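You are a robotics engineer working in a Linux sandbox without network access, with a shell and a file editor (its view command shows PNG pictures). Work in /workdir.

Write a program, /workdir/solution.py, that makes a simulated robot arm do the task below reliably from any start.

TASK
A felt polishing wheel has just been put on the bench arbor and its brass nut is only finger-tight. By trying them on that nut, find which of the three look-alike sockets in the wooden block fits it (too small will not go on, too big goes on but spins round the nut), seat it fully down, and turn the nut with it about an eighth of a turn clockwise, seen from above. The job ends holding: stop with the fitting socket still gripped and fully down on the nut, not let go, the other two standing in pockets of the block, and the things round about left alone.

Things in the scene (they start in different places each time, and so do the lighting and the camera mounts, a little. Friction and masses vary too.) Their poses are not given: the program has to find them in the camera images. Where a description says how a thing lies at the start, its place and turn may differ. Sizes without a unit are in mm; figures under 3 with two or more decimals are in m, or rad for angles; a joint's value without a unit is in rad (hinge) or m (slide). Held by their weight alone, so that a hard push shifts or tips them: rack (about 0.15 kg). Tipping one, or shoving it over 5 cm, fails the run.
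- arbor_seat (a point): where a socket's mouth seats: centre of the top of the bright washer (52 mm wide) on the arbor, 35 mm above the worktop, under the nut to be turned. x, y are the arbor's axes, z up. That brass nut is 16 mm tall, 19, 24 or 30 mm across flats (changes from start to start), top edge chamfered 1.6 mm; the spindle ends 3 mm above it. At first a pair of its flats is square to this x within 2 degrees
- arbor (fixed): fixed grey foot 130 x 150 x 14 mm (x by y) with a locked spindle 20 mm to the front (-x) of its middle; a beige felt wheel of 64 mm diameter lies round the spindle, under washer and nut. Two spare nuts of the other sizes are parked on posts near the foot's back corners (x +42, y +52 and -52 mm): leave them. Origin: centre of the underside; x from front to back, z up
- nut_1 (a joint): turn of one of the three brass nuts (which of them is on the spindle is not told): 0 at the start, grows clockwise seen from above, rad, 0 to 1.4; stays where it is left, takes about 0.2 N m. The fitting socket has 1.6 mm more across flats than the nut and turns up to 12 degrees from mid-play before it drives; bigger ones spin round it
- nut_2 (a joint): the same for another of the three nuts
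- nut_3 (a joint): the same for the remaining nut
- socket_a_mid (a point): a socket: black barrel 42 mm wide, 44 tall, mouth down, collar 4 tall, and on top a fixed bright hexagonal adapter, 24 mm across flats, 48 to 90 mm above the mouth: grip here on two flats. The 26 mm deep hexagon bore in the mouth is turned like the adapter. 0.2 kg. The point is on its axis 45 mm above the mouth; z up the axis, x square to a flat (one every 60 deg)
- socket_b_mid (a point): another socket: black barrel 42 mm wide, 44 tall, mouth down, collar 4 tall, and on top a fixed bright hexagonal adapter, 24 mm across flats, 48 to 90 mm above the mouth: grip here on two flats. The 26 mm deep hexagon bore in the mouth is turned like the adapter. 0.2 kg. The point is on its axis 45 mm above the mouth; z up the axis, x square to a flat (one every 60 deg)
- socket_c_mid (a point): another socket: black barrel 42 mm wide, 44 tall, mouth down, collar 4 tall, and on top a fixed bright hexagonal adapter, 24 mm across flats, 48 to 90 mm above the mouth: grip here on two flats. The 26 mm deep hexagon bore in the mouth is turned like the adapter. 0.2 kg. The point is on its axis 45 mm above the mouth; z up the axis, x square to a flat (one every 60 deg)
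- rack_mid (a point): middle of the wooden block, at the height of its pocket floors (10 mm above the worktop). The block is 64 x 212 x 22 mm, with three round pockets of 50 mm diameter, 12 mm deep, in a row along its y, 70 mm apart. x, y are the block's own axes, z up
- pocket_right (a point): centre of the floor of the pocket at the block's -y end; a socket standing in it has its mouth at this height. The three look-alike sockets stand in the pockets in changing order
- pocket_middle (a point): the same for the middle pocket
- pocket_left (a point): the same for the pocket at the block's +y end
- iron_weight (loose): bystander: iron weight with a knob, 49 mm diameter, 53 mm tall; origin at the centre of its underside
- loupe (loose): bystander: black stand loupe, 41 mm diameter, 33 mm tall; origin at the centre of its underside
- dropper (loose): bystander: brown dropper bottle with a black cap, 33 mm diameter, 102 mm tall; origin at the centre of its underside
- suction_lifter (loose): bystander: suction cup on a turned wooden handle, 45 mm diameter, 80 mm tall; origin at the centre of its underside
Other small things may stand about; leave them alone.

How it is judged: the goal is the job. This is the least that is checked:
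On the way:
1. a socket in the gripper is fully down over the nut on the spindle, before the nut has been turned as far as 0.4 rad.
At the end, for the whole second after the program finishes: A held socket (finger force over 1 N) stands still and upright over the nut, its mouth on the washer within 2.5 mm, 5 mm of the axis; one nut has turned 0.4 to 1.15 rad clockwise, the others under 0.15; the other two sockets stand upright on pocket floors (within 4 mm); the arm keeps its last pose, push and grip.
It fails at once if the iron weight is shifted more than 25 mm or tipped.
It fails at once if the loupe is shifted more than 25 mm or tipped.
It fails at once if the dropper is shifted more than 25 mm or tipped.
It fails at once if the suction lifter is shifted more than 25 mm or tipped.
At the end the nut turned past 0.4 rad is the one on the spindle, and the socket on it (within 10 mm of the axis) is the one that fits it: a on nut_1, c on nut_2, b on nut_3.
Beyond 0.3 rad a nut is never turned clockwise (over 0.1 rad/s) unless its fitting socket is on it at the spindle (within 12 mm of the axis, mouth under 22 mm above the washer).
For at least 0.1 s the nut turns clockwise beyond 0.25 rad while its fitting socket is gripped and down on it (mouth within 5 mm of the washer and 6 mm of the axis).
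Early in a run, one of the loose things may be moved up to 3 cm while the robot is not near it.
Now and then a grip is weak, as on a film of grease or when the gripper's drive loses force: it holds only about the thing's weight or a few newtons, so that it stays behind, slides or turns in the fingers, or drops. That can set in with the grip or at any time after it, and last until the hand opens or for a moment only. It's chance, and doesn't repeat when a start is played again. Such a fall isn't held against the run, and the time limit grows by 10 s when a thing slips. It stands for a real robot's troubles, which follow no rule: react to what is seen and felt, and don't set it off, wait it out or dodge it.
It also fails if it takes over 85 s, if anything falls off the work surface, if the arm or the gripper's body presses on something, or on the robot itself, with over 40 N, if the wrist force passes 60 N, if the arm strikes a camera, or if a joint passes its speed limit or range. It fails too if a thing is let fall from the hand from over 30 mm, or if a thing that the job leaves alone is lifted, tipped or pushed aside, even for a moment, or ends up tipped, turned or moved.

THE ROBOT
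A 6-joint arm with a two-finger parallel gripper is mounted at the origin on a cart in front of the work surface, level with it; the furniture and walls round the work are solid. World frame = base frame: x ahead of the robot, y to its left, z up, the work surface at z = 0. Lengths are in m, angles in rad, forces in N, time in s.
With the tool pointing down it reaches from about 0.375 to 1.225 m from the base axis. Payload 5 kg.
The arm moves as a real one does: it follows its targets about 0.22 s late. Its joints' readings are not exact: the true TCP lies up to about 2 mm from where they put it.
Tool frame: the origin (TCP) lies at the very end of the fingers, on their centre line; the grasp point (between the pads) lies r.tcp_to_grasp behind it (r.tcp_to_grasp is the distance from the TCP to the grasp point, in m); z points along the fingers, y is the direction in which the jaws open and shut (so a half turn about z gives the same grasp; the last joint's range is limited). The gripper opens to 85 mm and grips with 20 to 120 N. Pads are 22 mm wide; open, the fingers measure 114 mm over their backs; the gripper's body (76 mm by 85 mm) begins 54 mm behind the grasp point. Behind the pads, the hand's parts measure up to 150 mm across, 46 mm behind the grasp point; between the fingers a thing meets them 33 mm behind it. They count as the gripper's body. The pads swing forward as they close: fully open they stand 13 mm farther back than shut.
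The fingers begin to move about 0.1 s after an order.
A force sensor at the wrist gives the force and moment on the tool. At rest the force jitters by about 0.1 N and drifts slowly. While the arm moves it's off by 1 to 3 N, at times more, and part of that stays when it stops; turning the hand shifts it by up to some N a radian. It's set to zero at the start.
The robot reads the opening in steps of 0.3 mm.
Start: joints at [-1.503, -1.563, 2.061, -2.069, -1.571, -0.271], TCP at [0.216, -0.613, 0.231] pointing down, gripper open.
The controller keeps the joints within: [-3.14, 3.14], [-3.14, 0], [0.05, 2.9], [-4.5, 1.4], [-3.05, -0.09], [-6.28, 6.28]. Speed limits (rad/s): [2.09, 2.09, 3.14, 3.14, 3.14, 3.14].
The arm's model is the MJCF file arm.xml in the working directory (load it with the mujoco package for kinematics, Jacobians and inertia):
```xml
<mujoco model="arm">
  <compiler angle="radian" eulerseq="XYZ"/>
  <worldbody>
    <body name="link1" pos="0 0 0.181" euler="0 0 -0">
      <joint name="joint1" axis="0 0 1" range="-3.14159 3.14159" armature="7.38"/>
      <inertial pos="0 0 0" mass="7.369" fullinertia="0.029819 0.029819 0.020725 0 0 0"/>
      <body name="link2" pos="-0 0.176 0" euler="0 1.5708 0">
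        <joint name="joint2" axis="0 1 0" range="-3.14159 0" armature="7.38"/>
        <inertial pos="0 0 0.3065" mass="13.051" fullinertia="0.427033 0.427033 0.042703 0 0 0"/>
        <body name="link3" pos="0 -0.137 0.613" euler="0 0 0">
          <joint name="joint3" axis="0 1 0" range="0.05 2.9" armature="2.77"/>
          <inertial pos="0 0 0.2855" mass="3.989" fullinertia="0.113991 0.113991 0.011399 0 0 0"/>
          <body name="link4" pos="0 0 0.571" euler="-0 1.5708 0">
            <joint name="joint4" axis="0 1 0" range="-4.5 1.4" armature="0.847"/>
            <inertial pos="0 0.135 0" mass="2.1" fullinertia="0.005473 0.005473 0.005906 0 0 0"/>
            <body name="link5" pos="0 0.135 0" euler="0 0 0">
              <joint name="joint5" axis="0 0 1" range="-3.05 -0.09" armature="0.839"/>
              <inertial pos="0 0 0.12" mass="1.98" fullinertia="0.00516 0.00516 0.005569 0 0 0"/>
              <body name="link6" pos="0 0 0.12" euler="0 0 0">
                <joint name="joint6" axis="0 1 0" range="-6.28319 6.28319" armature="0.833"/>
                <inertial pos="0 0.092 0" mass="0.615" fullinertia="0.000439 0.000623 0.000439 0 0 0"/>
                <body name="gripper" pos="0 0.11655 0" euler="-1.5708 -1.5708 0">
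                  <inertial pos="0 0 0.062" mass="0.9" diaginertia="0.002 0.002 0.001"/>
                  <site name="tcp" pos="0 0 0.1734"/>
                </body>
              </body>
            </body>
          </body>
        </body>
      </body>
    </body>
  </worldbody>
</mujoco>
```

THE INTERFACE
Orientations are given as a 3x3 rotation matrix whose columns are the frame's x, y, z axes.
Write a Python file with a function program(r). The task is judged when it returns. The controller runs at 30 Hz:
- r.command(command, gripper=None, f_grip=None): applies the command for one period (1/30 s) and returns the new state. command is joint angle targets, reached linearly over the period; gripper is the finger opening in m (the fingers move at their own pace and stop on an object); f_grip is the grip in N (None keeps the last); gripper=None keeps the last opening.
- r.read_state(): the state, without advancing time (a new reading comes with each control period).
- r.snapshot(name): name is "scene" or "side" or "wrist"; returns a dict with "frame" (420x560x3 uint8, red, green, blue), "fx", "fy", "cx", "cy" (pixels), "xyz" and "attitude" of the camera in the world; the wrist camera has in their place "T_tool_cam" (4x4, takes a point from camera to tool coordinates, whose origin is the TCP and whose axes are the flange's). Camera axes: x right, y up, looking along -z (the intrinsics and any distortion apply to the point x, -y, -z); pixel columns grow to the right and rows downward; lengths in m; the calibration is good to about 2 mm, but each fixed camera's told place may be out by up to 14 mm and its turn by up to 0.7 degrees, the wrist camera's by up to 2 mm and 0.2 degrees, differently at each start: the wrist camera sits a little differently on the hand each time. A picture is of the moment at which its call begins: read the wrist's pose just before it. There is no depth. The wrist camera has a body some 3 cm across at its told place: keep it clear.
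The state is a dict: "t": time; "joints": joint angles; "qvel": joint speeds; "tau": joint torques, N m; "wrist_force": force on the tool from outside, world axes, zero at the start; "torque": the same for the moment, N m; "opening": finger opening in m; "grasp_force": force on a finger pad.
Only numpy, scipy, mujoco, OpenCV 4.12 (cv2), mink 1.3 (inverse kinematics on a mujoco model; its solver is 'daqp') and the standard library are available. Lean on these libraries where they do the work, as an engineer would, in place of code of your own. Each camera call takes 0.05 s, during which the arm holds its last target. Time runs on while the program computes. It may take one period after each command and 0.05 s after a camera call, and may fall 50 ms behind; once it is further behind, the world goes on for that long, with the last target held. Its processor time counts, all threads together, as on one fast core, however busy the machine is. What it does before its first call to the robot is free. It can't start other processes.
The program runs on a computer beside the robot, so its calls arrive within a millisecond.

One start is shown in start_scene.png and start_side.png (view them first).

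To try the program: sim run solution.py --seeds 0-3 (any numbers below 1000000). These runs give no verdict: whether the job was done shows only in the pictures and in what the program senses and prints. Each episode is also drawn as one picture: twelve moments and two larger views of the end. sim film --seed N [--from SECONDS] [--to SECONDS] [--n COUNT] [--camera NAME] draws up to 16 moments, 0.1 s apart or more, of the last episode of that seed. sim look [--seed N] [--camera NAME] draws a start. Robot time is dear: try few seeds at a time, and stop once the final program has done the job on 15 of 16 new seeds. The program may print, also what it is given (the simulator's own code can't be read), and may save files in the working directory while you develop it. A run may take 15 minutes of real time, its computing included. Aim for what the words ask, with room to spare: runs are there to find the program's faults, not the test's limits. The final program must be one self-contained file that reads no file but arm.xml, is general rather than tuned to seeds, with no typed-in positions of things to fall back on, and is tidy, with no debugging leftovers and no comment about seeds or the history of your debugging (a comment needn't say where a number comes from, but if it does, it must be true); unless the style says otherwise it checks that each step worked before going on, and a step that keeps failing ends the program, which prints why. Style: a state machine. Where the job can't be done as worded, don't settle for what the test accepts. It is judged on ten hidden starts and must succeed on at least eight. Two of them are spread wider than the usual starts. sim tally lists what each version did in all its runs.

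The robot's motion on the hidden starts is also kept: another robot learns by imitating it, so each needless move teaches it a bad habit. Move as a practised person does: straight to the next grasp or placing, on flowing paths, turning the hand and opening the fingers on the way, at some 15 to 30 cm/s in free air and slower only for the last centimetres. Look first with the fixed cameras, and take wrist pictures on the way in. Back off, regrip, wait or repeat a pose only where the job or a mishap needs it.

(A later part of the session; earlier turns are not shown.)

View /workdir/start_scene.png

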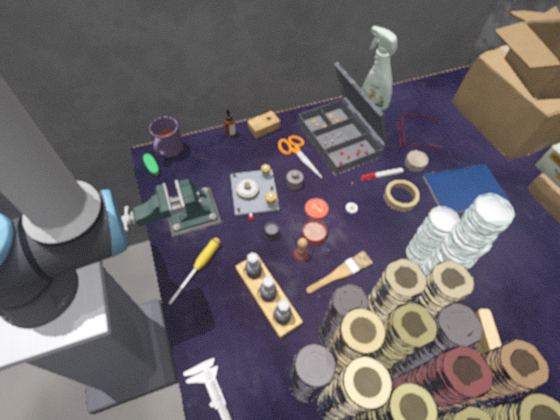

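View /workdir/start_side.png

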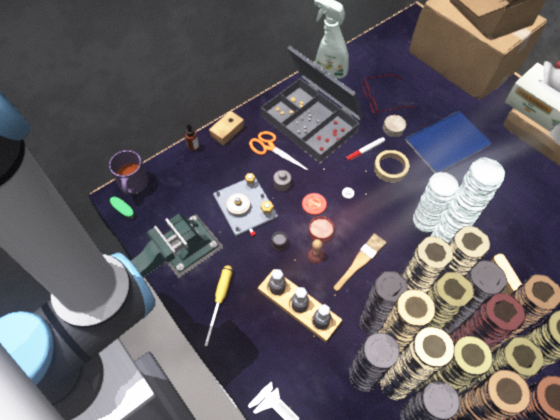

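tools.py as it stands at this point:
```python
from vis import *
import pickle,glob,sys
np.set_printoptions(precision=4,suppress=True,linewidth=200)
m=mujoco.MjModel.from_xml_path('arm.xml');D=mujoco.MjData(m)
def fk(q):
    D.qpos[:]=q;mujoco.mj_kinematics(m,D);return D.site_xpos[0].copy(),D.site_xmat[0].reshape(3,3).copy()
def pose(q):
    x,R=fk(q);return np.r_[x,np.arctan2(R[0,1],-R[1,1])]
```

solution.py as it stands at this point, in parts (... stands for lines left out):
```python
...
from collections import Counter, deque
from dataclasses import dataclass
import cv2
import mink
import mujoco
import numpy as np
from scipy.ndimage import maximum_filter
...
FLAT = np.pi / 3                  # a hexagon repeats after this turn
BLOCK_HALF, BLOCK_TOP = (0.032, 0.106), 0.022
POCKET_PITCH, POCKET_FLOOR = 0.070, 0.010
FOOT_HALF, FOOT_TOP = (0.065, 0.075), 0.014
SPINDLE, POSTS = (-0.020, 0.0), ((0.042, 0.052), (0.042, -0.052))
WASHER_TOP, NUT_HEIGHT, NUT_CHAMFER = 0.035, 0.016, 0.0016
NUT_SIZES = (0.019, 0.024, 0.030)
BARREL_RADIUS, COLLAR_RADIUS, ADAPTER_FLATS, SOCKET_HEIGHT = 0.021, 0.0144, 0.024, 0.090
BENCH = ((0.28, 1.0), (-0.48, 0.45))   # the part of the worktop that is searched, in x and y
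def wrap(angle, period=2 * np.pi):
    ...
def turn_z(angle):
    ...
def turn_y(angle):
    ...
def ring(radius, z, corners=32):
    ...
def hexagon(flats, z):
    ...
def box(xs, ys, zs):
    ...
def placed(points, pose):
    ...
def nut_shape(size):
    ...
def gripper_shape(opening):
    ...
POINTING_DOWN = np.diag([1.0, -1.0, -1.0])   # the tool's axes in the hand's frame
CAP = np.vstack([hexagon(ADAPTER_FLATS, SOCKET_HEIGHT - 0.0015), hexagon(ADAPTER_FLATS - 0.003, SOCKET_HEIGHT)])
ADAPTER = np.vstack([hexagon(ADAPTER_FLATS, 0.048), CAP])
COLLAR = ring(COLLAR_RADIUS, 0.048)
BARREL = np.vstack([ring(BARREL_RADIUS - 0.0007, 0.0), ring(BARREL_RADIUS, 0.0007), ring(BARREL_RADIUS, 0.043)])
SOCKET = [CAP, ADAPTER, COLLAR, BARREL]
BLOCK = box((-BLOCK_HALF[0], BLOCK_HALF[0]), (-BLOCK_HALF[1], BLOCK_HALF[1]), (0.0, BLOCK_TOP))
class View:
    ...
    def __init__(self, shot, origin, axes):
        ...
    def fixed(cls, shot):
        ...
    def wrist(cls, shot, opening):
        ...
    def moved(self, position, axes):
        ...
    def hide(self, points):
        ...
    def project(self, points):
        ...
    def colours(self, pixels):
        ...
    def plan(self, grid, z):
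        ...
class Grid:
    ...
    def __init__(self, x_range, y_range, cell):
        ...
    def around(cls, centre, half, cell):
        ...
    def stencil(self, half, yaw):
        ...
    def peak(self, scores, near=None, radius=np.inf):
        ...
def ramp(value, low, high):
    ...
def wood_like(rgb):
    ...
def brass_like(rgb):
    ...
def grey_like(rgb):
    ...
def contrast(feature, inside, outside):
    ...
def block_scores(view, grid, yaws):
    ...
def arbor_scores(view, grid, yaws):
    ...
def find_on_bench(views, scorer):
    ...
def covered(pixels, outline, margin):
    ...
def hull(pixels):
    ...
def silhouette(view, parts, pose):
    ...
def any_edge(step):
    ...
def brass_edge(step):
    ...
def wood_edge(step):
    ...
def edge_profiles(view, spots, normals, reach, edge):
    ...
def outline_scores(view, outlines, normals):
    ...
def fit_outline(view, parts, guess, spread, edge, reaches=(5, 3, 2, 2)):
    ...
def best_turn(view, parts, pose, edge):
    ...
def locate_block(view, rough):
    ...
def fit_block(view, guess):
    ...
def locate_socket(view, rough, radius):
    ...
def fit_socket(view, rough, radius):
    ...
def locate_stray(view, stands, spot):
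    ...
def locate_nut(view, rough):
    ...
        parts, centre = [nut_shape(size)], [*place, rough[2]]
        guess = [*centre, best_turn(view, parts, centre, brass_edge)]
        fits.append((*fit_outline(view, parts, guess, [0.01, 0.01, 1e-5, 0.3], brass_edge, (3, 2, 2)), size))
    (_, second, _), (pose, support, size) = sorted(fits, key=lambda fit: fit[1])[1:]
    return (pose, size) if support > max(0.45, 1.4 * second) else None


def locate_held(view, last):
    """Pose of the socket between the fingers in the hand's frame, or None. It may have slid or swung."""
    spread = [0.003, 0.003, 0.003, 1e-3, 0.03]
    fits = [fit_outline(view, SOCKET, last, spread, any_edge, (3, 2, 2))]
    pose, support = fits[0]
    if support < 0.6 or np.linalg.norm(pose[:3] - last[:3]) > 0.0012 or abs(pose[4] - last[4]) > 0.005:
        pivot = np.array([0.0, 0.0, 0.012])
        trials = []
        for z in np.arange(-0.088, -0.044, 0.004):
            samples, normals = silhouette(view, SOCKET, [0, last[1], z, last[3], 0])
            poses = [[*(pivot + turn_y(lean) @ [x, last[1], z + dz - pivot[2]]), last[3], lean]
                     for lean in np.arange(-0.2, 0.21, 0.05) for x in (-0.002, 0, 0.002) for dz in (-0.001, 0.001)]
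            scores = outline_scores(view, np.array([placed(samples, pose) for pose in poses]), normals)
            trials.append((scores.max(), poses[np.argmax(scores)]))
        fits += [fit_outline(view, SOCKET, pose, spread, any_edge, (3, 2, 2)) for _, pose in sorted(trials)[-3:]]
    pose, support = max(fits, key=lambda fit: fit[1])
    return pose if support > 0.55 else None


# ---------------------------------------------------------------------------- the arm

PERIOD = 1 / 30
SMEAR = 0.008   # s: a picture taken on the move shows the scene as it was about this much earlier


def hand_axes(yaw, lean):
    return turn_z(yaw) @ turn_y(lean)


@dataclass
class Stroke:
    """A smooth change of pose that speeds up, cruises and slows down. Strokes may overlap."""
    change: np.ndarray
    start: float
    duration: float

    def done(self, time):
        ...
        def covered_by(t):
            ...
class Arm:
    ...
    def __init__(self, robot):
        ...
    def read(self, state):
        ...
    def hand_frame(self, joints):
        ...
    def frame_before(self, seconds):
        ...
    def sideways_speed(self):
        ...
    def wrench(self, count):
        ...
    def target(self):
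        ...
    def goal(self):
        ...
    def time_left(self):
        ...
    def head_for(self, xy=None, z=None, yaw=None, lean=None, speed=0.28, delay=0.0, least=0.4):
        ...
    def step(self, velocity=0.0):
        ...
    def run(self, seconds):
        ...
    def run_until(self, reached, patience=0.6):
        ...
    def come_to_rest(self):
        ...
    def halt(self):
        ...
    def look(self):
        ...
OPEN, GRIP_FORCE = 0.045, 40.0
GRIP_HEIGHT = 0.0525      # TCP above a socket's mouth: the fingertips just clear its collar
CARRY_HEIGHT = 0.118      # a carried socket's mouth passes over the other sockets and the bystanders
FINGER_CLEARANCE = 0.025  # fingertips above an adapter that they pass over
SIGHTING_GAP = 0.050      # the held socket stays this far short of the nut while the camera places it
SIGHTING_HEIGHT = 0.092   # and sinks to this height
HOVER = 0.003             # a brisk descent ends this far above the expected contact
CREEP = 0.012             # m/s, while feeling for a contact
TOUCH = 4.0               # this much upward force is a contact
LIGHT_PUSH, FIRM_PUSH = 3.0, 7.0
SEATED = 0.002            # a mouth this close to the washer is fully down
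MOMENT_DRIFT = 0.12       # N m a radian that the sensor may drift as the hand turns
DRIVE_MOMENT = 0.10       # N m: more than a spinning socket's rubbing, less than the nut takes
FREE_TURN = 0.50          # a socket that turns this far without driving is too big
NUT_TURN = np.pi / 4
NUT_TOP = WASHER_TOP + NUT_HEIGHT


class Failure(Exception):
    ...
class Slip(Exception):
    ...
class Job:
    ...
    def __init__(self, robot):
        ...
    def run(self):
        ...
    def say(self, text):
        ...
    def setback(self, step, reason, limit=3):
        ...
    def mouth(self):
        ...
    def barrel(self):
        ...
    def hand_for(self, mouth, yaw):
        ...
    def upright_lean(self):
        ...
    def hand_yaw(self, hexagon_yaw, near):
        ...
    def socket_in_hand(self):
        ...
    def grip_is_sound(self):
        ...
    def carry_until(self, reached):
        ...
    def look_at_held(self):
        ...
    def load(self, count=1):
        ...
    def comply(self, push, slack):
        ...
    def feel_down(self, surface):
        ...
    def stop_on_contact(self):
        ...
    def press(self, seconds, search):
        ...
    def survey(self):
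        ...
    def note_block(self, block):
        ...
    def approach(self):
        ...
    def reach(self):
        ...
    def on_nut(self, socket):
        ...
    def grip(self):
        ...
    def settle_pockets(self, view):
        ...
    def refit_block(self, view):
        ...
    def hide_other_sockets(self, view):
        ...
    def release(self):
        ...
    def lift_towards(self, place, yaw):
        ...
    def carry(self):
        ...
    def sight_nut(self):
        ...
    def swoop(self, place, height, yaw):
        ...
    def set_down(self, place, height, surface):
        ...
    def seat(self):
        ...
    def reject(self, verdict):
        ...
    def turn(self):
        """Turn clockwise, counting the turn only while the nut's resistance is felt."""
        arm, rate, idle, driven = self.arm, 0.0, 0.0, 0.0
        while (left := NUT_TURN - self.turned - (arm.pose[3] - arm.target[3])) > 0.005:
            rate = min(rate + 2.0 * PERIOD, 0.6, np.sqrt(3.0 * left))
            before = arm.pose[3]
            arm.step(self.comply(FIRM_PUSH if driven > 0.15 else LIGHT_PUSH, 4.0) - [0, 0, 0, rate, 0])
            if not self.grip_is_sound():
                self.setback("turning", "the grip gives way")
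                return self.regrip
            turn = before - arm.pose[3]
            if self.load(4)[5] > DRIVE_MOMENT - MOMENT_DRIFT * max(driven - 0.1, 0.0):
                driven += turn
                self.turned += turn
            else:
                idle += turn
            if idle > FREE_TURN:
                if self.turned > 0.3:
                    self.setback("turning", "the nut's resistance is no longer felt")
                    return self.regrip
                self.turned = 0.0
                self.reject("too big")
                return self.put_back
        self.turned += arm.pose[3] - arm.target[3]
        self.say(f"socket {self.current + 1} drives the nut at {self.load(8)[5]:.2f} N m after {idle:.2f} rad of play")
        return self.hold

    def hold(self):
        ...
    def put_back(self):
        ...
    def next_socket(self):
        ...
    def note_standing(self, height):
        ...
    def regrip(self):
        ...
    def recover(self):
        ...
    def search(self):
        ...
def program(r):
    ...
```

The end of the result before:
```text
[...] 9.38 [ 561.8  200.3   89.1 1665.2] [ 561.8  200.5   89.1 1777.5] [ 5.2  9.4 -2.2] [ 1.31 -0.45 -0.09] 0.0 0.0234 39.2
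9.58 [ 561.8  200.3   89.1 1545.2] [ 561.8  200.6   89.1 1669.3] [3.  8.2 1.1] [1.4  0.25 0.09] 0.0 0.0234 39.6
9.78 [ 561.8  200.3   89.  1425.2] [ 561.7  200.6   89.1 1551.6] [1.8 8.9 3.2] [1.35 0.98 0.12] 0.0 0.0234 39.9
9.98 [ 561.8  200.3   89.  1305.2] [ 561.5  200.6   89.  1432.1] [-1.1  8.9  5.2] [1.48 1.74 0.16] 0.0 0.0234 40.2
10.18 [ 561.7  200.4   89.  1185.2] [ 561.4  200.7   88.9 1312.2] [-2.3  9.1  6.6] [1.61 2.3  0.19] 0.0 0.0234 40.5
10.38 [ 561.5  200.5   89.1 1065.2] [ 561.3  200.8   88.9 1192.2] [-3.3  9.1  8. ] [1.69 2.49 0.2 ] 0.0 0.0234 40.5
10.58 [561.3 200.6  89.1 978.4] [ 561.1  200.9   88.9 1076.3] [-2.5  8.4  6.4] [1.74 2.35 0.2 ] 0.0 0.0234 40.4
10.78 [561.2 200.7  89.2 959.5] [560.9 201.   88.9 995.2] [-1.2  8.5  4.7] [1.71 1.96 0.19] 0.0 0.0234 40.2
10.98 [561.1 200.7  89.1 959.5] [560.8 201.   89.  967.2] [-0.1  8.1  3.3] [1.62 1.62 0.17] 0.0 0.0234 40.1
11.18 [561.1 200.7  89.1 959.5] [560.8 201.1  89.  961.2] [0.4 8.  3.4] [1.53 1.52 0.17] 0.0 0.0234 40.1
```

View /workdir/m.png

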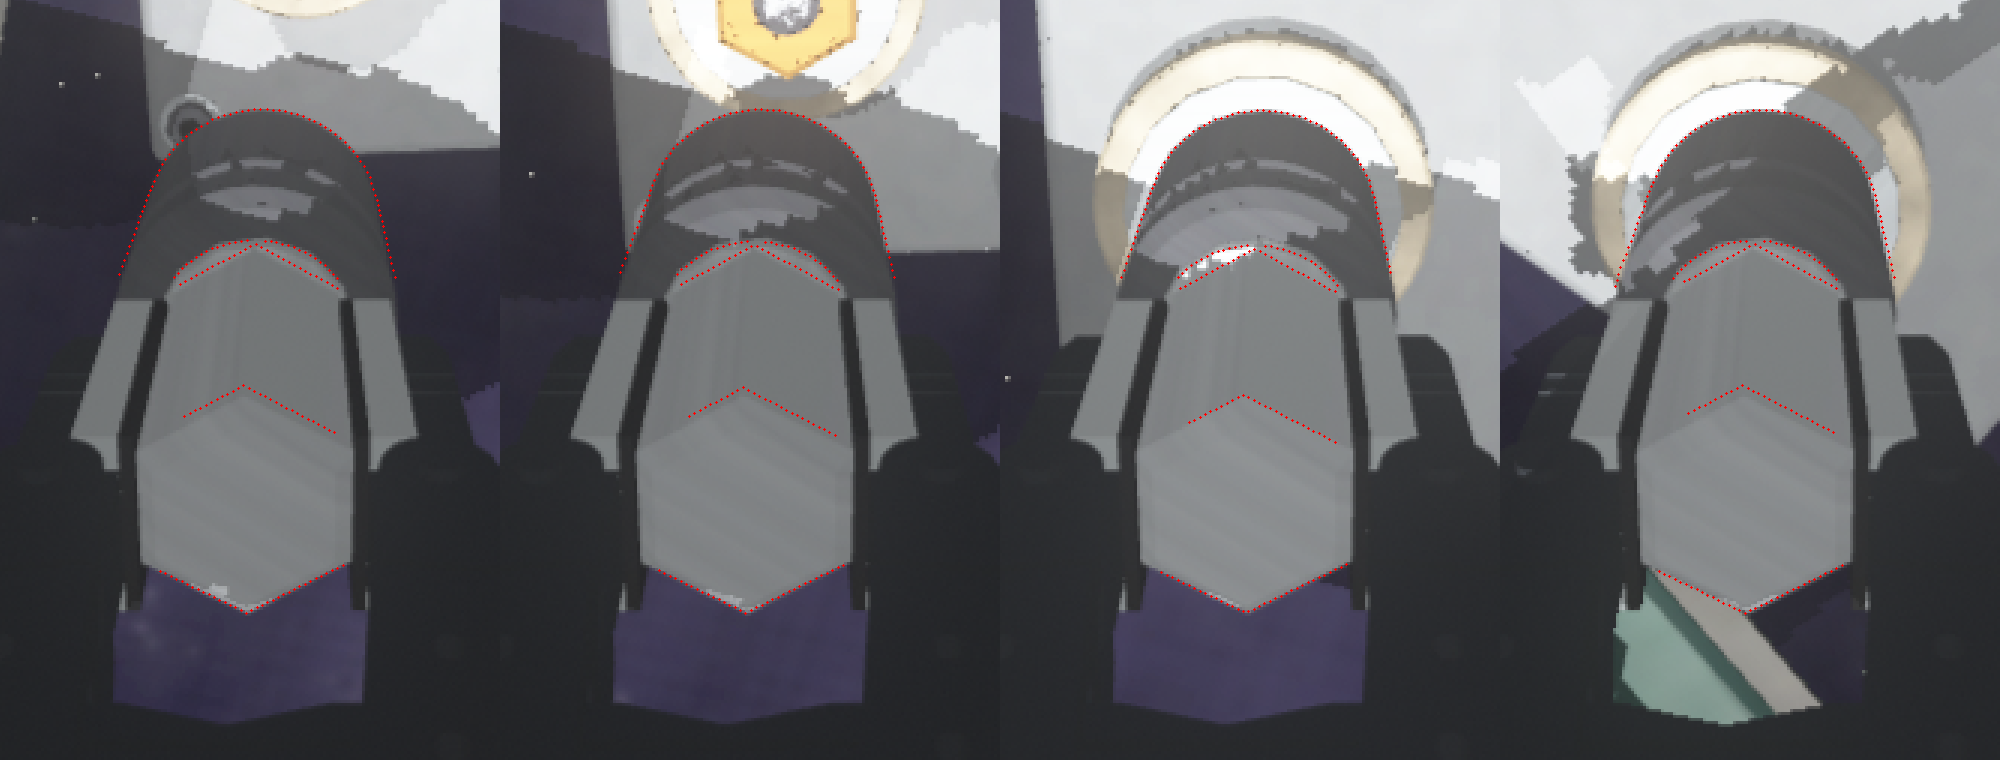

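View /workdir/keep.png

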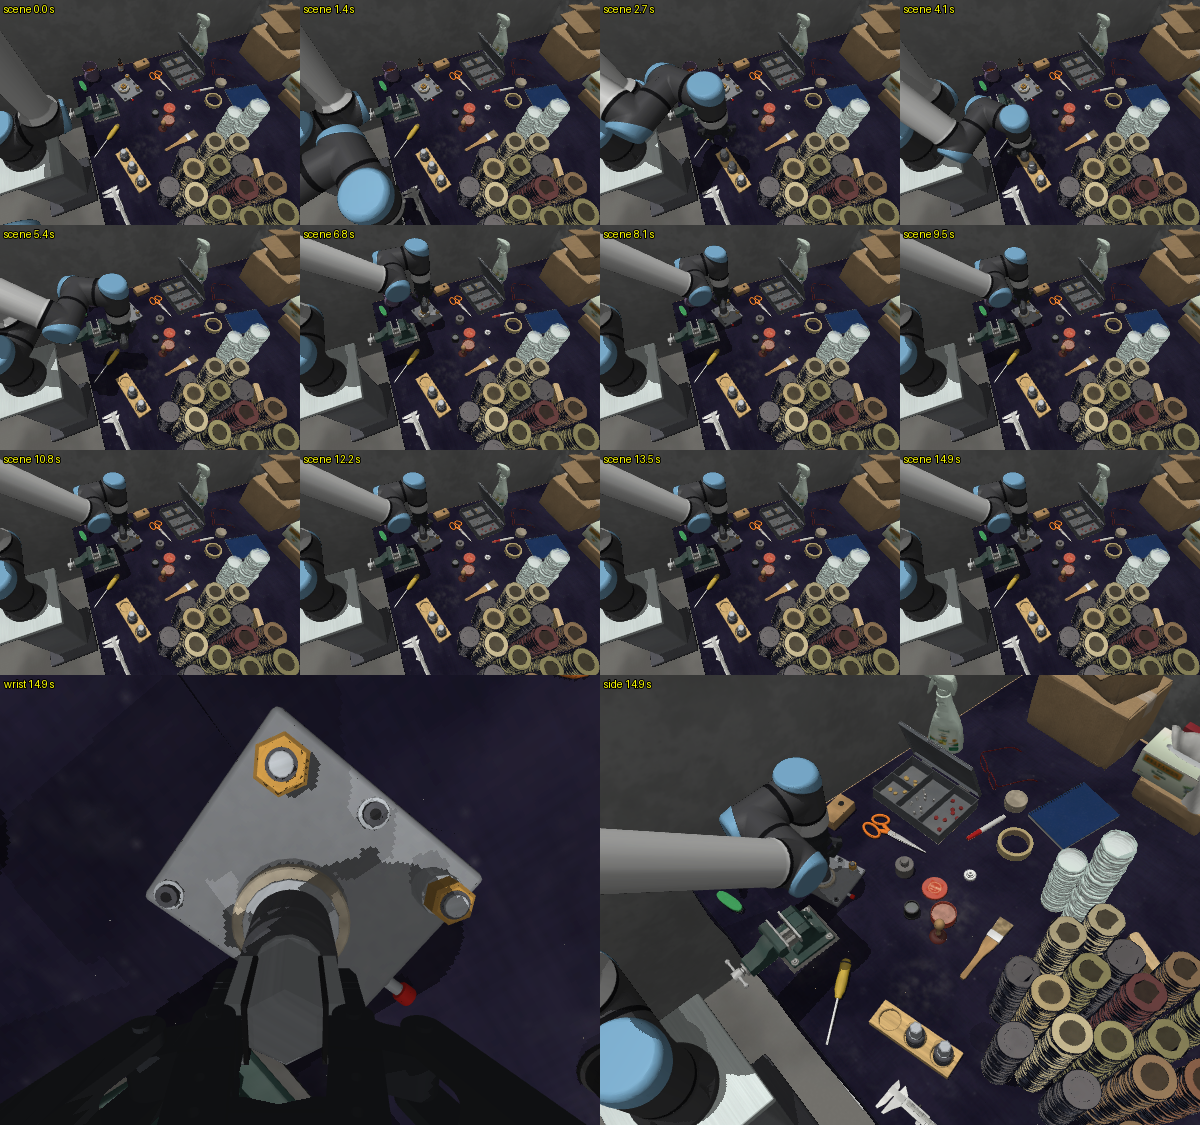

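```bash
cd /workdir; cp solution.py v2.py; python - <<'E'
s=open('solution.py').read()
def rep(a,b,new):
    global s
    i=s.index(a);j=s.index(b,i);s=s[:i]+new+s[j:]
def sub(a,b):
    global s
    assert a in s,a
    s=s.replace(a,b)
rep("def locate_held","# ---------------------------------------------------------------------------- the arm",'''def locate_held(view, last):
    """Pose of the socket between the fingers in the hand's frame, or None. It may have slid or swung.

    In flat light a slight lean looks much like a slide, so a change of lean must fit clearly better.
    """
    def fit(guess, swing):
        return fit_outline(view, SOCKET, guess, [0.003, 0.003, 0.003, 1e-3, swing], any_edge, (3, 2, 2))

    def likeliest(leans):
        """The two heights, each with a lean and a shift, at which most edge lies under the outline."""
        pivot, trials = np.array([0.0, 0.0, 0.012]), []
        for z in np.arange(-0.088, -0.044, 0.004):
            samples, normals = silhouette(view, SOCKET, [0, last[1], z, last[3], 0])
            poses = [[*(pivot + turn_y(lean) @ [x, last[1], z + dz - pivot[2]]), last[3], lean]
                     for lean in leans for x in (-0.002, 0, 0.002) for dz in (-0.001, 0.001)]
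            scores = outline_scores(view, np.array([placed(samples, pose) for pose in poses]), normals)
            trials.append((scores.max(), poses[np.argmax(scores)]))
        return [pose for _, pose in sorted(trials)[-2:]]

    pose, support = fit(last, 1e-5)
    if support < 0.6 or np.linalg.norm(pose[:3] - last[:3]) > 0.0012:
        pose, support = max([(pose, support), *(fit(guess, 1e-5) for guess in likeliest([last[4]]))],
                            key=lambda result: result[1])
        swung = max((fit(guess, 0.03) for guess in likeliest(np.arange(-0.2, 0.21, 0.05))),
                    key=lambda result: result[1])
        if swung[1] > support + 0.12:
            pose, support = swung
    return pose if support > 0.5 else None


''')
rep("        arm, rate, idle, driven","            if idle > FREE_TURN",'''        arm, rate, idle, driven, driving = self.arm, 0.0, 0.0, 0.0, False
        moments = deque([0.0], maxlen=12)
        while (left := NUT_TURN - self.turned - (arm.pose[3] - arm.target[3])) > 0.005:
            rate = min(rate + 2.0 * PERIOD, 0.6, np.sqrt(3.0 * left))
            before = arm.pose[3]
            arm.step(self.comply(FIRM_PUSH if driven > 0.15 else LIGHT_PUSH, 4.0) - [0, 0, 0, rate, 0])
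            if not self.grip_is_sound():
                self.setback("turning", "the grip gives way")
                return self.regrip
            # The sensor drifts as the hand turns, so driving begins and ends with a step in the moment.
            moments.append(self.load(3)[5])
            if driving:
                driving = moments[-1] > min(DRIVE_MOMENT, max(moments) - DRIVE_MOMENT)
            else:
                driving = moments[-1] > max(0.0, min(moments)) + DRIVE_MOMENT
            turn = before - arm.pose[3]
            if driving:
                driven += turn
                self.turned += turn
            else:
                idle += turn
''')
rep("MOMENT_DRIFT =","DRIVE_MOMENT","")
sub("DRIVE_MOMENT = 0.10 ","DRIVE_MOMENT = 0.09 ")
open('solution.py','w').write(s)
E
cat > an12.py <<'E'
from solution import *
from tools import pose,pickle,glob
import time
np.set_printoptions(precision=1,suppress=True,linewidth=200)
nom=np.array([0,0,-.0525,FLAT/2,0]);n=bad=0;rng=[];T=[]
for f in sorted(glob.glob('d/r_*')):
    L=pickle.load(open(f,'rb'));last=nom;Z=[]
    for i,(nm,s,sh) in enumerate(L['pics'][2:]):
        if not(.022<s['opening']<.0245 and s['grasp_force']>10):last=nom;continue
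        v=View.wrist(sh,s['opening']);t=time.process_time();p=locate_held(v,last);T.append(time.process_time()-t)
        if p is None: print('none',f,i);continue
        last=p;Z.append(p)
        if i<9:
          for d in([0,0,.003,0,0],[0,0,.006,0,0],[0,0,.015,0,0],[0,0,-.004,0,0],[-.0064,0,0,0,.1],[.0032,0,0,0,-.05]):
            o=locate_held(v,p+d);n+=1
            if o is None or abs(o[2]-p[2])>.0015 or abs(o[0]-p[0])>.0008:bad+=1;print('  bad',f,i,d,None if o is None else (o-p)*1000)
    Z=np.array(Z);print(f,'z',Z[:,2]*1000+52.5,'lean',abs(Z[:,4]).max().round(3))
    # drive detection replay
    G=L['log'];P=np.array([pose(l[3]['joints']) for l in G]);M=np.array([l[3]['torque'][2] for l in G]);C=np.array([pose(l[0])[3] for l in G])
    on=(P[:,2]<.092)&(P[:,1]>.03)&(np.r_[0,np.diff(C)]<-.001)&np.array([l[1]==0 for l in G]);idx=np.where(on)[0]
    for seg in np.split(idx,np.where(np.diff(idx)>3)[0]+1):
        if len(seg)<15:continue
        tare=M[seg[0]-12:seg[0]-5].mean();mo=deque([0.],12);dr=False;st='';mx=0
        for k in seg:
            mo.append(M[k-2:k+1].mean()-tare);mx=max(mx,mo[-1]-max(0,min(mo)))
            dr=mo[-1]>min(.09,max(mo)-.09) if dr else mo[-1]>max(0,min(mo))+.09;st+='#' if dr else '.'
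        print('      ',st,round(mx,3))
print(n,bad,np.percentile(T,[50,90,100])*1000)
E
python an12.py
```

```text
d/r_0.39895.pkl z [0.9 0.7 0.8 0.9 0.9 1.  1.1] lean 0.0
       ...................##################################### 0.2
d/r_0.40090.pkl z [ -0.1  -0.1   0.3  -0.3 -13.3   0.1   0. ] lean 0.0
       ................##################################### 0.21
d/r_0.40282.pkl z [-1.1 -1.2 -0.9 -1.  -1.3 -1.9] lean 0.0
       .....................##################################### 0.224
d/r_0.40370.pkl z [-1.7 -1.5 -4.2 -1.5 -1.8 -1.4 -1.4 -0.8 -0.4 -1.4 -1.5 -1.5 -1.5 -1.4 -1.5 -1.2 -1.4 -1.2 -1.3] lean 0.0
       ................##################################### 0.229
d/r_0.40671.pkl z [-0.6 -0.9 -0.7 -0.7 -0.6 -0.7] lean 0.0
       ................###################################### 0.213
d/r_0.40862.pkl z [ 0.2  0.2  0.   0.1  0.2 -0.2] lean 0.0
       ..................#################################### 0.23
d/r_0.40975.pkl z [-0.9 -0.9] lean 0.0
d/r_0.41347.pkl z [-0.5 -0.7 -0.5 -0.6 -0.5 -0.7 -0.6 -0.8 -0.4 -0.1 -0.1 -0.3 -0.2  0. ] lean 0.0
       ...............###################################### 0.216
  bad d/r_0.41760.pkl 4 [-0.0064, 0, 0, 0, 0.1] [ 0.6 -0.   2.4  0.  17.9]
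  bad d/r_0.41760.pkl 4 [0.0032, 0, 0, 0, -0.05] [ 0.6 -0.   2.4  0.  17.9]
d/r_0.41760.pkl z [0.7 0.9 1.  0.8 1.3 1.6 1.6 1.6 0.8 0.9 0.9 0.8 1.  0.7] lean 0.0
       ............................... 0.017
       .................##################################### 0.219
d/r_0.42190.pkl z [0.5 0.6] lean 0.0
  bad d/r_0.42308.pkl 4 [-0.0064, 0, 0, 0, 0.1] [ 0.6 -0.2  3.   0.  24.3]
  bad d/r_0.42308.pkl 4 [0.0032, 0, 0, 0, -0.05] [ 0.6 -0.2  3.   0.  24.3]
  bad d/r_0.42308.pkl 5 [-0.0064, 0, 0, 0, 0.1] [ 0.4 -0.1  2.2  0.  18.1]
  bad d/r_0.42308.pkl 5 [0.0032, 0, 0, 0, -0.05] [ 0.4 -0.1  2.2  0.  18.1]
  bad d/r_0.42308.pkl 7 [-0.0064, 0, 0, 0, 0.1] [ 0.6 -0.2  3.2  0.  25.4]
  bad d/r_0.42308.pkl 7 [0.0032, 0, 0, 0, -0.05] [ 0.6 -0.2  3.2  0.  25.4]
d/r_0.42308.pkl z [0.3 0.2 0.5 0.4 0.  0.3] lean 0.0
       ................##################################### 0.206
  bad d/r_0.42754.pkl 3 [0, 0, 0.003, 0, 0] [ 0.8 -0.   2.5  0.   0. ]
d/r_0.42754.pkl z [-2.3 -2.6] lean 0.0
d/r_0.42770.pkl z [-1.3 -1.4] lean 0.0
  bad d/r_0.43053.pkl 3 [0, 0, 0.003, 0, 0] [ 0.8 -0.1  2.9 -0.   0. ]
d/r_0.43053.pkl z [-0.8 -1.  -0.9 -0.8 -0.6 -1.  -1.1 -0.7 -0.6 -0.7 -0.7 -0.1 -0.7] lean 0.0
       .................................... 0.052
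       .....................##################################### 0.237
d/r_0.43180.pkl z [ 0.6  0.6  0.7  0.4 -4.4 -4.1  0.9  1.   0.9  0.9  0.6  0.5  0.6  0.5  0.8  0.4] lean 0.0
       ..................#################################### 0.206
d/r_0.43238.pkl z [-0.4 -0.6 -0.4 -0.4 -0.2 -0.3 -0.3 -0.4 -0.3  0.1 -0.   0.2  0.1  0.1  0.2  0.1  0.1 -0.1  0.1  0.2  0.9  0.7] lean 0.0
       ................###################################### 0.218
d/r_0.43624.pkl z [0.5 0.4 0.4 0.4 0.4 0.4 0.4] lean 0.0
       ................######################################## 0.239
d/r_0.43659.pkl z [0.4 0.4 0.3 0.4 0.6 0.6 0.5 0.2] lean 0.0
       ................##################################### 0.223
  bad d/r_0.43661.pkl 3 [0, 0, 0.003, 0, 0] [ 0.6 -0.   2.   0.   0. ]
d/r_0.43661.pkl z [-0.2 -0.3 -0.2  0.   0.   0.   0.3] lean 0.0
       ...................##################################### 0.181
600 11 [ 5.  60.4 70.3]
```

```bash
cd /workdir; sed -i 's/^DRIVE_MOMENT = 0.09 /DRIVE_MOMENT = 0.10 /' solution.py; python -m pyflakes solution.py; awk 'length>120{print FILENAME": "FNR}' solution.py; sim run solution.py --seeds 4000-4007 | grep -v drawn
```

```text
seed 4000: ran (31.85 s, 0.12 s of it while the program computed)
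  peaks (forces smoothed over 0.04 s; joint_speed as a share of its limit): {'wrist_N': 20.85, 'joint_speed': 0.32}
  printed:
      6.5 s  the nut is 30 mm across flats
      8.3 s  socket 1 stops 15.4 mm above the washer
      8.3 s  socket 1 is too small
     17.6 s  socket 2 stops 16.0 mm above the washer
     17.6 s  socket 2 is too small
     28.1 s  socket 3 stops -0.2 mm above the washer
     29.9 s  socket 3 drives the nut at 0.23 N m after 0.10 rad of play
     30.5 s  done: nut turned about 0.78 rad, mouth -0.3 mm above the washer, 1.0 mm off the axis, grip 40 N
seed 4001: ran (35.88 s, 0.07 s of it while the program computed)
  peaks (forces smoothed over 0.04 s; joint_speed as a share of its limit): {'wrist_N': 23.54, 'joint_speed': 0.37}
  printed:
      6.6 s  the nut is 19 mm across flats
      9.1 s  socket 1 stops 0.2 mm above the washer
     10.4 s  socket 1 is too big
     20.3 s  socket 2 stops 0.3 mm above the washer
     21.6 s  socket 2 is too big
     32.0 s  socket 3 stops -0.1 mm above the washer
     33.9 s  socket 3 drives the nut at 0.22 N m after 0.22 rad of play
     34.5 s  done: nut turned about 0.78 rad, mouth 0.3 mm above the washer, 1.5 mm off the axis, grip 41 N
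seed 4002: ran (21.52 s, 0.11 s of it while the program computed)
  peaks (forces smoothed over 0.04 s; joint_speed as a share of its limit): {'wrist_N': 18.77, 'joint_speed': 0.32}
  printed:
      6.1 s  the nut is 24 mm across flats
      8.0 s  socket 1 stops 14.5 mm above the washer
      8.0 s  socket 1 is too small
     17.7 s  socket 2 stops 0.3 mm above the washer
     19.6 s  socket 2 drives the nut at 0.17 N m after 0.16 rad of play
     20.2 s  done: nut turned about 0.78 rad, mouth 0.4 mm above the washer, 0.7 mm off the axis, grip 43 N
seed 4003: ran (37.05 s, 0.12 s of it while the program computed)
  peaks (forces smoothed over 0.04 s; joint_speed as a share of its limit): {'wrist_N': 18.97, 'joint_speed': 0.37}
  printed:
      6.4 s  the nut is 19 mm across flats
      8.9 s  socket 1 stops 0.5 mm above the washer
     10.1 s  socket 1 is too big
     20.0 s  socket 2 stops 0.0 mm above the washer
     21.2 s  socket 2 is too big
     26.8 s  keeping hold of the socket: the socket slides as it is lifted
     27.2 s  regripping
     33.1 s  socket 3 stops 0.2 mm above the washer
     35.1 s  socket 3 drives the nut at 0.35 N m after 0.22 rad of play
     35.7 s  done: nut turned about 0.78 rad, mouth -0.1 mm above the washer, 1.2 mm off the axis, grip 43 N
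seed 4004: ran (13.06 s, 0.12 s of it while the program computed)
  peaks (forces smoothed over 0.04 s; joint_speed as a share of its limit): {'wrist_N': 15.57, 'joint_speed': 0.29}
  printed:
      6.7 s  the nut is 30 mm across flats
      9.3 s  socket 1 stops 0.2 mm above the washer
     11.1 s  socket 1 drives the nut at 0.21 N m after 0.14 rad of play
     11.7 s  done: nut turned about 0.78 rad, mouth 0.4 mm above the washer, 0.8 mm off the axis, grip 41 N
seed 4005: ran (33.98 s, 0.18 s of it while the program computed)
  peaks (forces smoothed over 0.04 s; joint_speed as a share of its limit): {'wrist_N': 24.39, 'joint_speed': 0.33}
  printed:
      6.6 s  the nut is 30 mm across flats
      8.4 s  socket 1 stops 15.0 mm above the washer
      8.4 s  socket 1 is too small
     14.0 s  keeping hold of the socket: the socket slides as it is lifted
     14.4 s  regripping
     19.4 s  socket 2 stops 16.2 mm above the washer
     19.4 s  socket 2 is too small
     30.2 s  socket 3 stops -0.1 mm above the washer
     32.0 s  socket 3 drives the nut at 0.42 N m after 0.10 rad of play
     32.6 s  done: nut turned about 0.78 rad, mouth -0.2 mm above the washer, 1.8 mm off the axis, grip 42 N
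seed 4006: ran (12.76 s, 0.16 s of it while the program computed)
  peaks (forces smoothed over 0.04 s; joint_speed as a share of its limit): {'wrist_N': 14.74, 'joint_speed': 0.33}
  printed:
      6.4 s  the nut is 30 mm across flats
      9.0 s  socket 1 stops 0.1 mm above the washer
     10.8 s  socket 1 drives the nut at 0.22 N m after 0.12 rad of play
     11.4 s  done: nut turned about 0.78 rad, mouth 0.2 mm above the washer, 0.5 mm off the axis, grip 40 N
seed 4007: ran (30.73 s, 0.23 s of it while the program computed)
  peaks (forces smoothed over 0.04 s; joint_speed as a share of its limit): {'wrist_N': 23.64, 'joint_speed': 0.33}
  printed:
      6.2 s  the nut is 30 mm across flats
      7.9 s  socket 1 stops 16.1 mm above the washer
      7.9 s  socket 1 is too small
     16.9 s  socket 2 stops 15.1 mm above the washer
     16.9 s  socket 2 is too small
     27.0 s  socket 3 stops -0.2 mm above the washer
     28.8 s  socket 3 drives the nut at 0.29 N m after 0.12 rad of play
     29.4 s  done: nut turned about 0.78 rad, mouth -0.1 mm above the washer, 0.8 mm off the axis, grip 41 N
8 run
```

```bash
cd /workdir; sim run solution.py --seeds 4008-4015 | grep -v drawn; python -c "
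import cv2,glob,numpy as np
T=[]
for s in range(4000,4016):
    im=cv2.imread(glob.glob(f'pics/film_*_{s}.png')[0]);a=im[675:,:600][60:450,100:500];b=im[675:,600:][60:450,100:450];t=cv2.resize(np.hstack([a,b]),None,fx=.7,fy=.7);t=np.clip(t*1.5,0,255).astype('u1');cv2.putText(t,str(s),(5,20),0,.6,(0,255,255));T.append(t)
cv2.imwrite('m.png',np.vstack([np.hstack(T[i:i+4]) for i in range(0,16,4)]))"; sim tally | tail -8
```

View /workdir/m.png

```text
seed 4008: ran (26.2 s, 0.17 s of it while the program computed)
  peaks (forces smoothed over 0.04 s; joint_speed as a share of its limit): {'wrist_N': 14.68, 'joint_speed': 0.35}
  printed:
      4.3 s  keeping hold of the socket: the socket slides as it is lifted
      4.7 s  regripping
      7.6 s  the nut is 24 mm across flats
     10.3 s  socket 1 stops 0.1 mm above the washer
     11.5 s  socket 1 is too big
     20.9 s  socket 2 stops 0.4 mm above the washer
     22.3 s  turning: the grip gives way
     22.3 s  regripping
     24.2 s  socket 2 drives the nut at 0.22 N m after 0.03 rad of play
     24.9 s  done: nut turned about 0.78 rad, mouth 0.7 mm above the washer, 0.4 mm off the axis, grip 41 N
seed 4009: ran (28.12 s, 0.15 s of it while the program computed)
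  peaks (forces smoothed over 0.04 s; joint_speed as a share of its limit): {'wrist_N': 20.46, 'joint_speed': 0.33}
  printed:
      6.0 s  the nut is 30 mm across flats
      7.9 s  socket 1 stops 15.4 mm above the washer
      7.9 s  socket 1 is too small
     15.5 s  socket 2 stops 16.2 mm above the washer
     15.5 s  socket 2 is too small
     24.4 s  socket 3 stops 0.1 mm above the washer
     26.2 s  socket 3 drives the nut at 0.22 N m after 0.10 rad of play
     26.8 s  done: nut turned about 0.78 rad, mouth 0.1 mm above the washer, 1.2 mm off the axis, grip 41 N
seed 4010: ran (24.24 s, 0.14 s of it while the program computed)
  peaks (forces smoothed over 0.04 s; joint_speed as a share of its limit): {'wrist_N': 18.99, 'joint_speed': 0.39}
  printed:
      6.4 s  the nut is 24 mm across flats
      9.0 s  socket 1 stops 0.5 mm above the washer
     10.2 s  socket 1 is too big
     19.4 s  socket 2 stops 0.1 mm above the washer
     19.4 s  regripping
     22.3 s  socket 2 drives the nut at 0.24 N m after 0.16 rad of play
     22.9 s  done: nut turned about 0.78 rad, mouth -0.1 mm above the washer, 0.0 mm off the axis, grip 42 N
seed 4011: ran (23.3 s, 0.1 s of it while the program computed)
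  peaks (forces smoothed over 0.04 s; joint_speed as a share of its limit): {'wrist_N': 15.23, 'joint_speed': 0.34}
  printed:
      6.3 s  the nut is 19 mm across flats
      8.9 s  socket 1 stops 0.4 mm above the washer
     10.1 s  socket 1 is too big
     19.3 s  socket 2 stops 0.0 mm above the washer
     21.4 s  socket 2 drives the nut at 0.22 N m after 0.25 rad of play
     21.9 s  done: nut turned about 0.78 rad, mouth 0.0 mm above the washer, 1.1 mm off the axis, grip 41 N
seed 4012: ran (28.76 s, 0.12 s of it while the program computed)
  peaks (forces smoothed over 0.04 s; joint_speed as a share of its limit): {'wrist_N': 21.4, 'joint_speed': 0.4}
  printed:
      6.0 s  the nut is 30 mm across flats
      7.8 s  socket 1 stops 15.1 mm above the washer
      7.8 s  socket 1 is too small
     15.8 s  socket 2 stops 16.0 mm above the washer
     15.8 s  socket 2 is too small
     25.0 s  socket 3 stops -0.1 mm above the washer
     26.8 s  socket 3 drives the nut at 0.21 N m after 0.12 rad of play
     27.4 s  done: nut turned about 0.78 rad, mouth -0.1 mm above the washer, 0.8 mm off the axis, grip 40 N
seed 4013: ran (20.1 s, 0.08 s of it while the program computed)
  peaks (forces smoothed over 0.04 s; joint_speed as a share of its limit): {'wrist_N': 18.92, 'joint_speed': 0.33}
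  printed:
      5.8 s  the nut is 30 mm across flats
      7.7 s  socket 1 stops 15.3 mm above the washer
      7.7 s  socket 1 is too small
     16.3 s  socket 2 stops 0.2 mm above the washer
     18.1 s  socket 2 drives the nut at 0.20 N m after 0.12 rad of play
     18.8 s  done: nut turned about 0.78 rad, mouth 0.4 mm above the washer, 0.6 mm off the axis, grip 40 N
seed 4014: ran (32.08 s, 0.1 s of it while the program computed)
  peaks (forces smoothed over 0.04 s; joint_speed as a share of its limit): {'wrist_N': 20.28, 'joint_speed': 0.34}
  printed:
      6.0 s  the nut is 24 mm across flats
      8.5 s  socket 1 stops 0.5 mm above the washer
      9.8 s  socket 1 is too big
     18.4 s  socket 2 stops 14.7 mm above the washer
     18.4 s  socket 2 is too small
     28.2 s  socket 3 stops -0.2 mm above the washer
     30.1 s  socket 3 drives the nut at 0.12 N m after 0.18 rad of play
     30.7 s  done: nut turned about 0.78 rad, mouth -0.4 mm above the washer, 0.9 mm off the axis, grip 42 N
seed 4015: ran (20.54 s, 0.09 s of it while the program computed)
  peaks (forces smoothed over 0.04 s; joint_speed as a share of its limit): {'wrist_N': 22.04, 'joint_speed': 0.4}
  printed:
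      6.4 s  the nut is 30 mm across flats
      8.2 s  socket 1 stops 14.8 mm above the washer
      8.2 s  socket 1 is too small
     16.7 s  socket 2 stops 0.0 mm above the washer
     18.6 s  socket 2 drives the nut at 0.25 N m after 0.14 rad of play
     19.2 s  done: nut turned about 0.78 rad, mouth -0.4 mm above the washer, 0.8 mm off the axis, grip 36 N
8 run
version 17, dd_1_2.9_2.py: 1 runs, on seeds 12; peak wrist force 27 N, highest fall 1 mm, largest shift of a thing to be left alone 0 mm
version 18, dd_1_5.45_14.py: 1 runs, on seeds 10; peak wrist force 20 N, highest fall 0 mm, largest shift of a thing to be left alone 0 mm
version 19, solution.py: 8 runs, on seeds 2000-2007; peak wrist force 52 N, highest fall 7 mm, largest shift of a thing to be left alone 0 mm
version 20, dev.py: 1 runs, on seeds 2001; peak wrist force 52 N, highest fall 6 mm, largest shift of a thing to be left alone 0 mm
version 21, dev.py: 6 runs, on seeds 8,11,111,2001,3007,3014; peak wrist force 20 N, highest fall 0 mm, largest shift of a thing to be left alone 0 mm
version 22, dd_1_0.62_14.py: 1 runs, on seeds 6; peak wrist force 13 N, highest fall 2 mm, largest shift of a thing to be left alone 0 mm
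version 23, solution.py: 16 runs, on seeds 3000-3015; peak wrist force 25 N, highest fall 0 mm, largest shift of a thing to be left alone 0 mm
version 24, solution.py as it stands: 16 runs, on seeds 4000-4015; peak wrist force 24 N, highest fall 0 mm, largest shift of a thing to be left alone 0 mm
```

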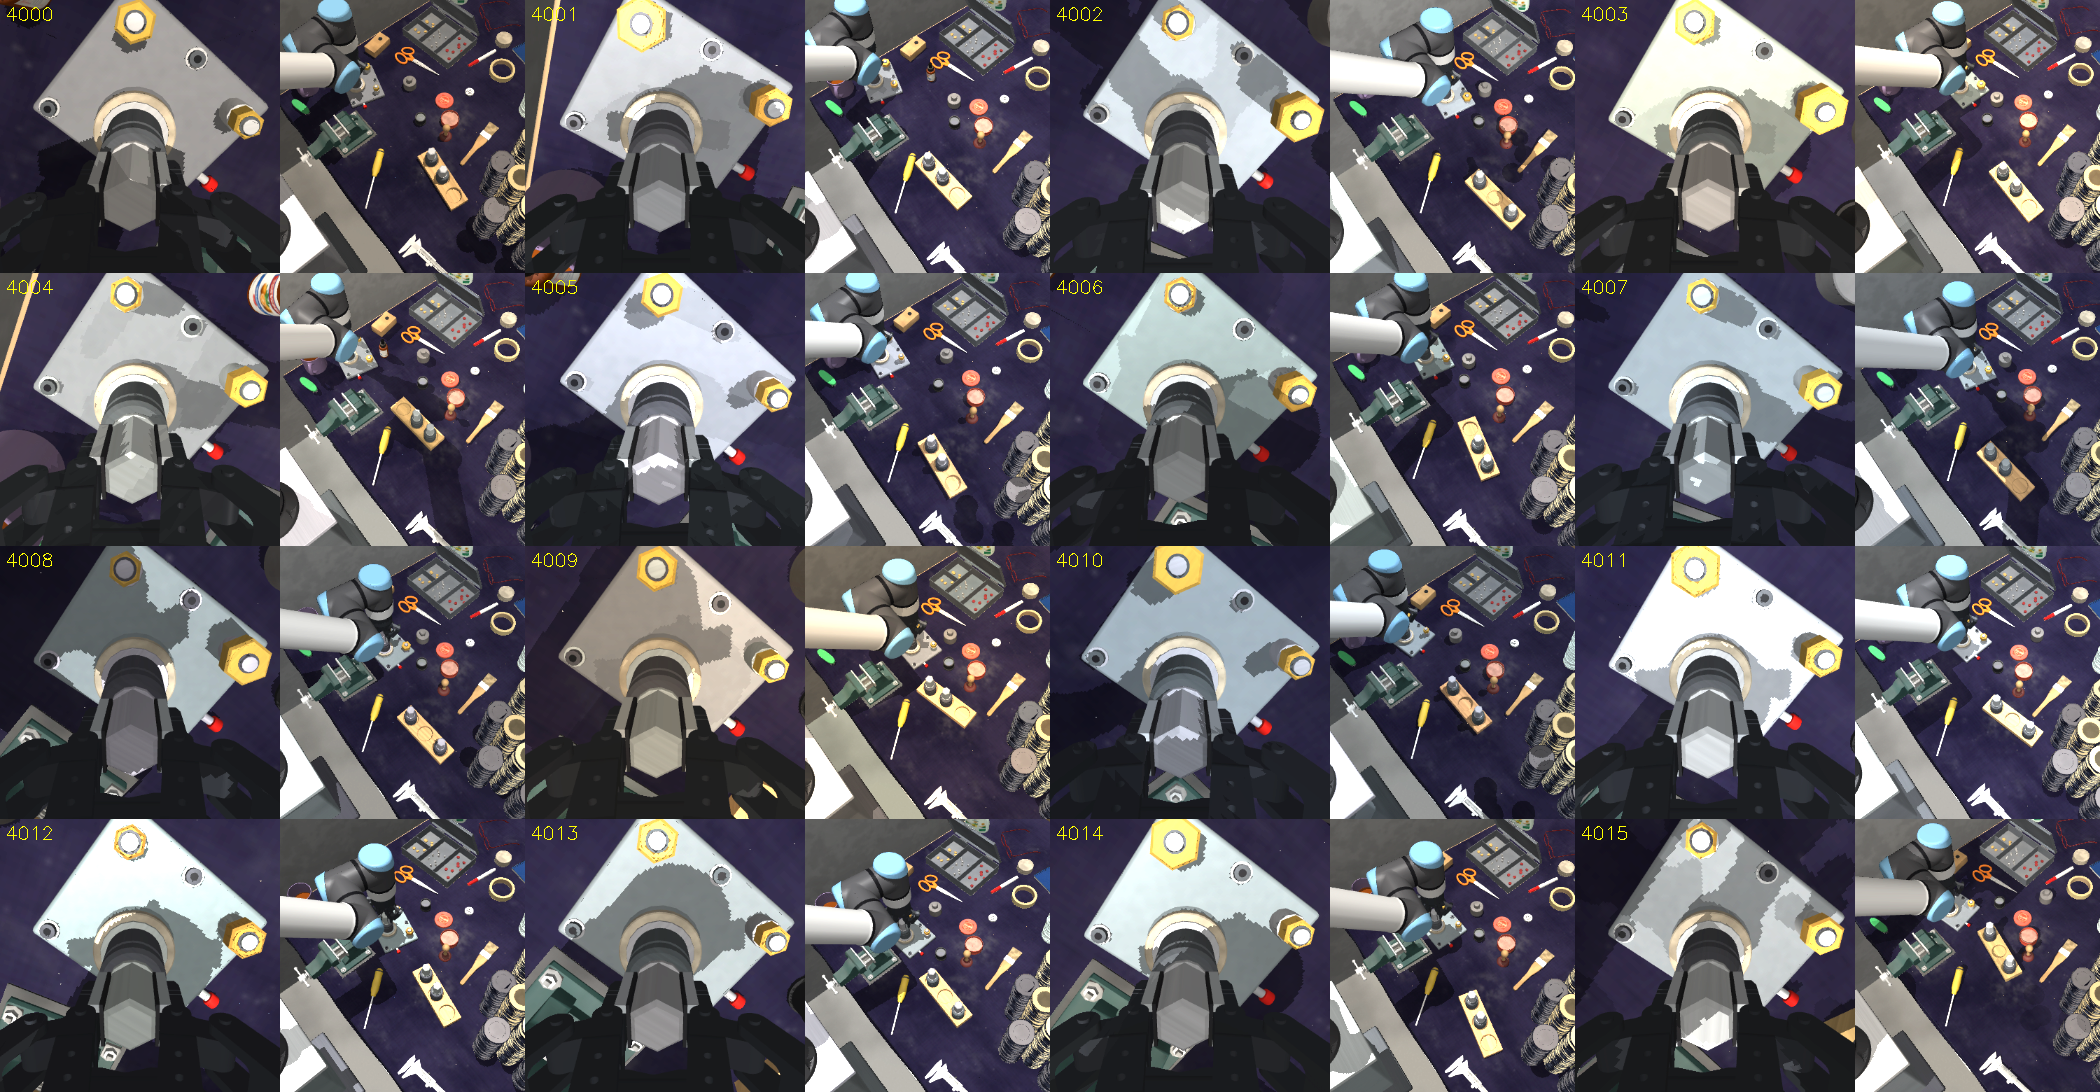

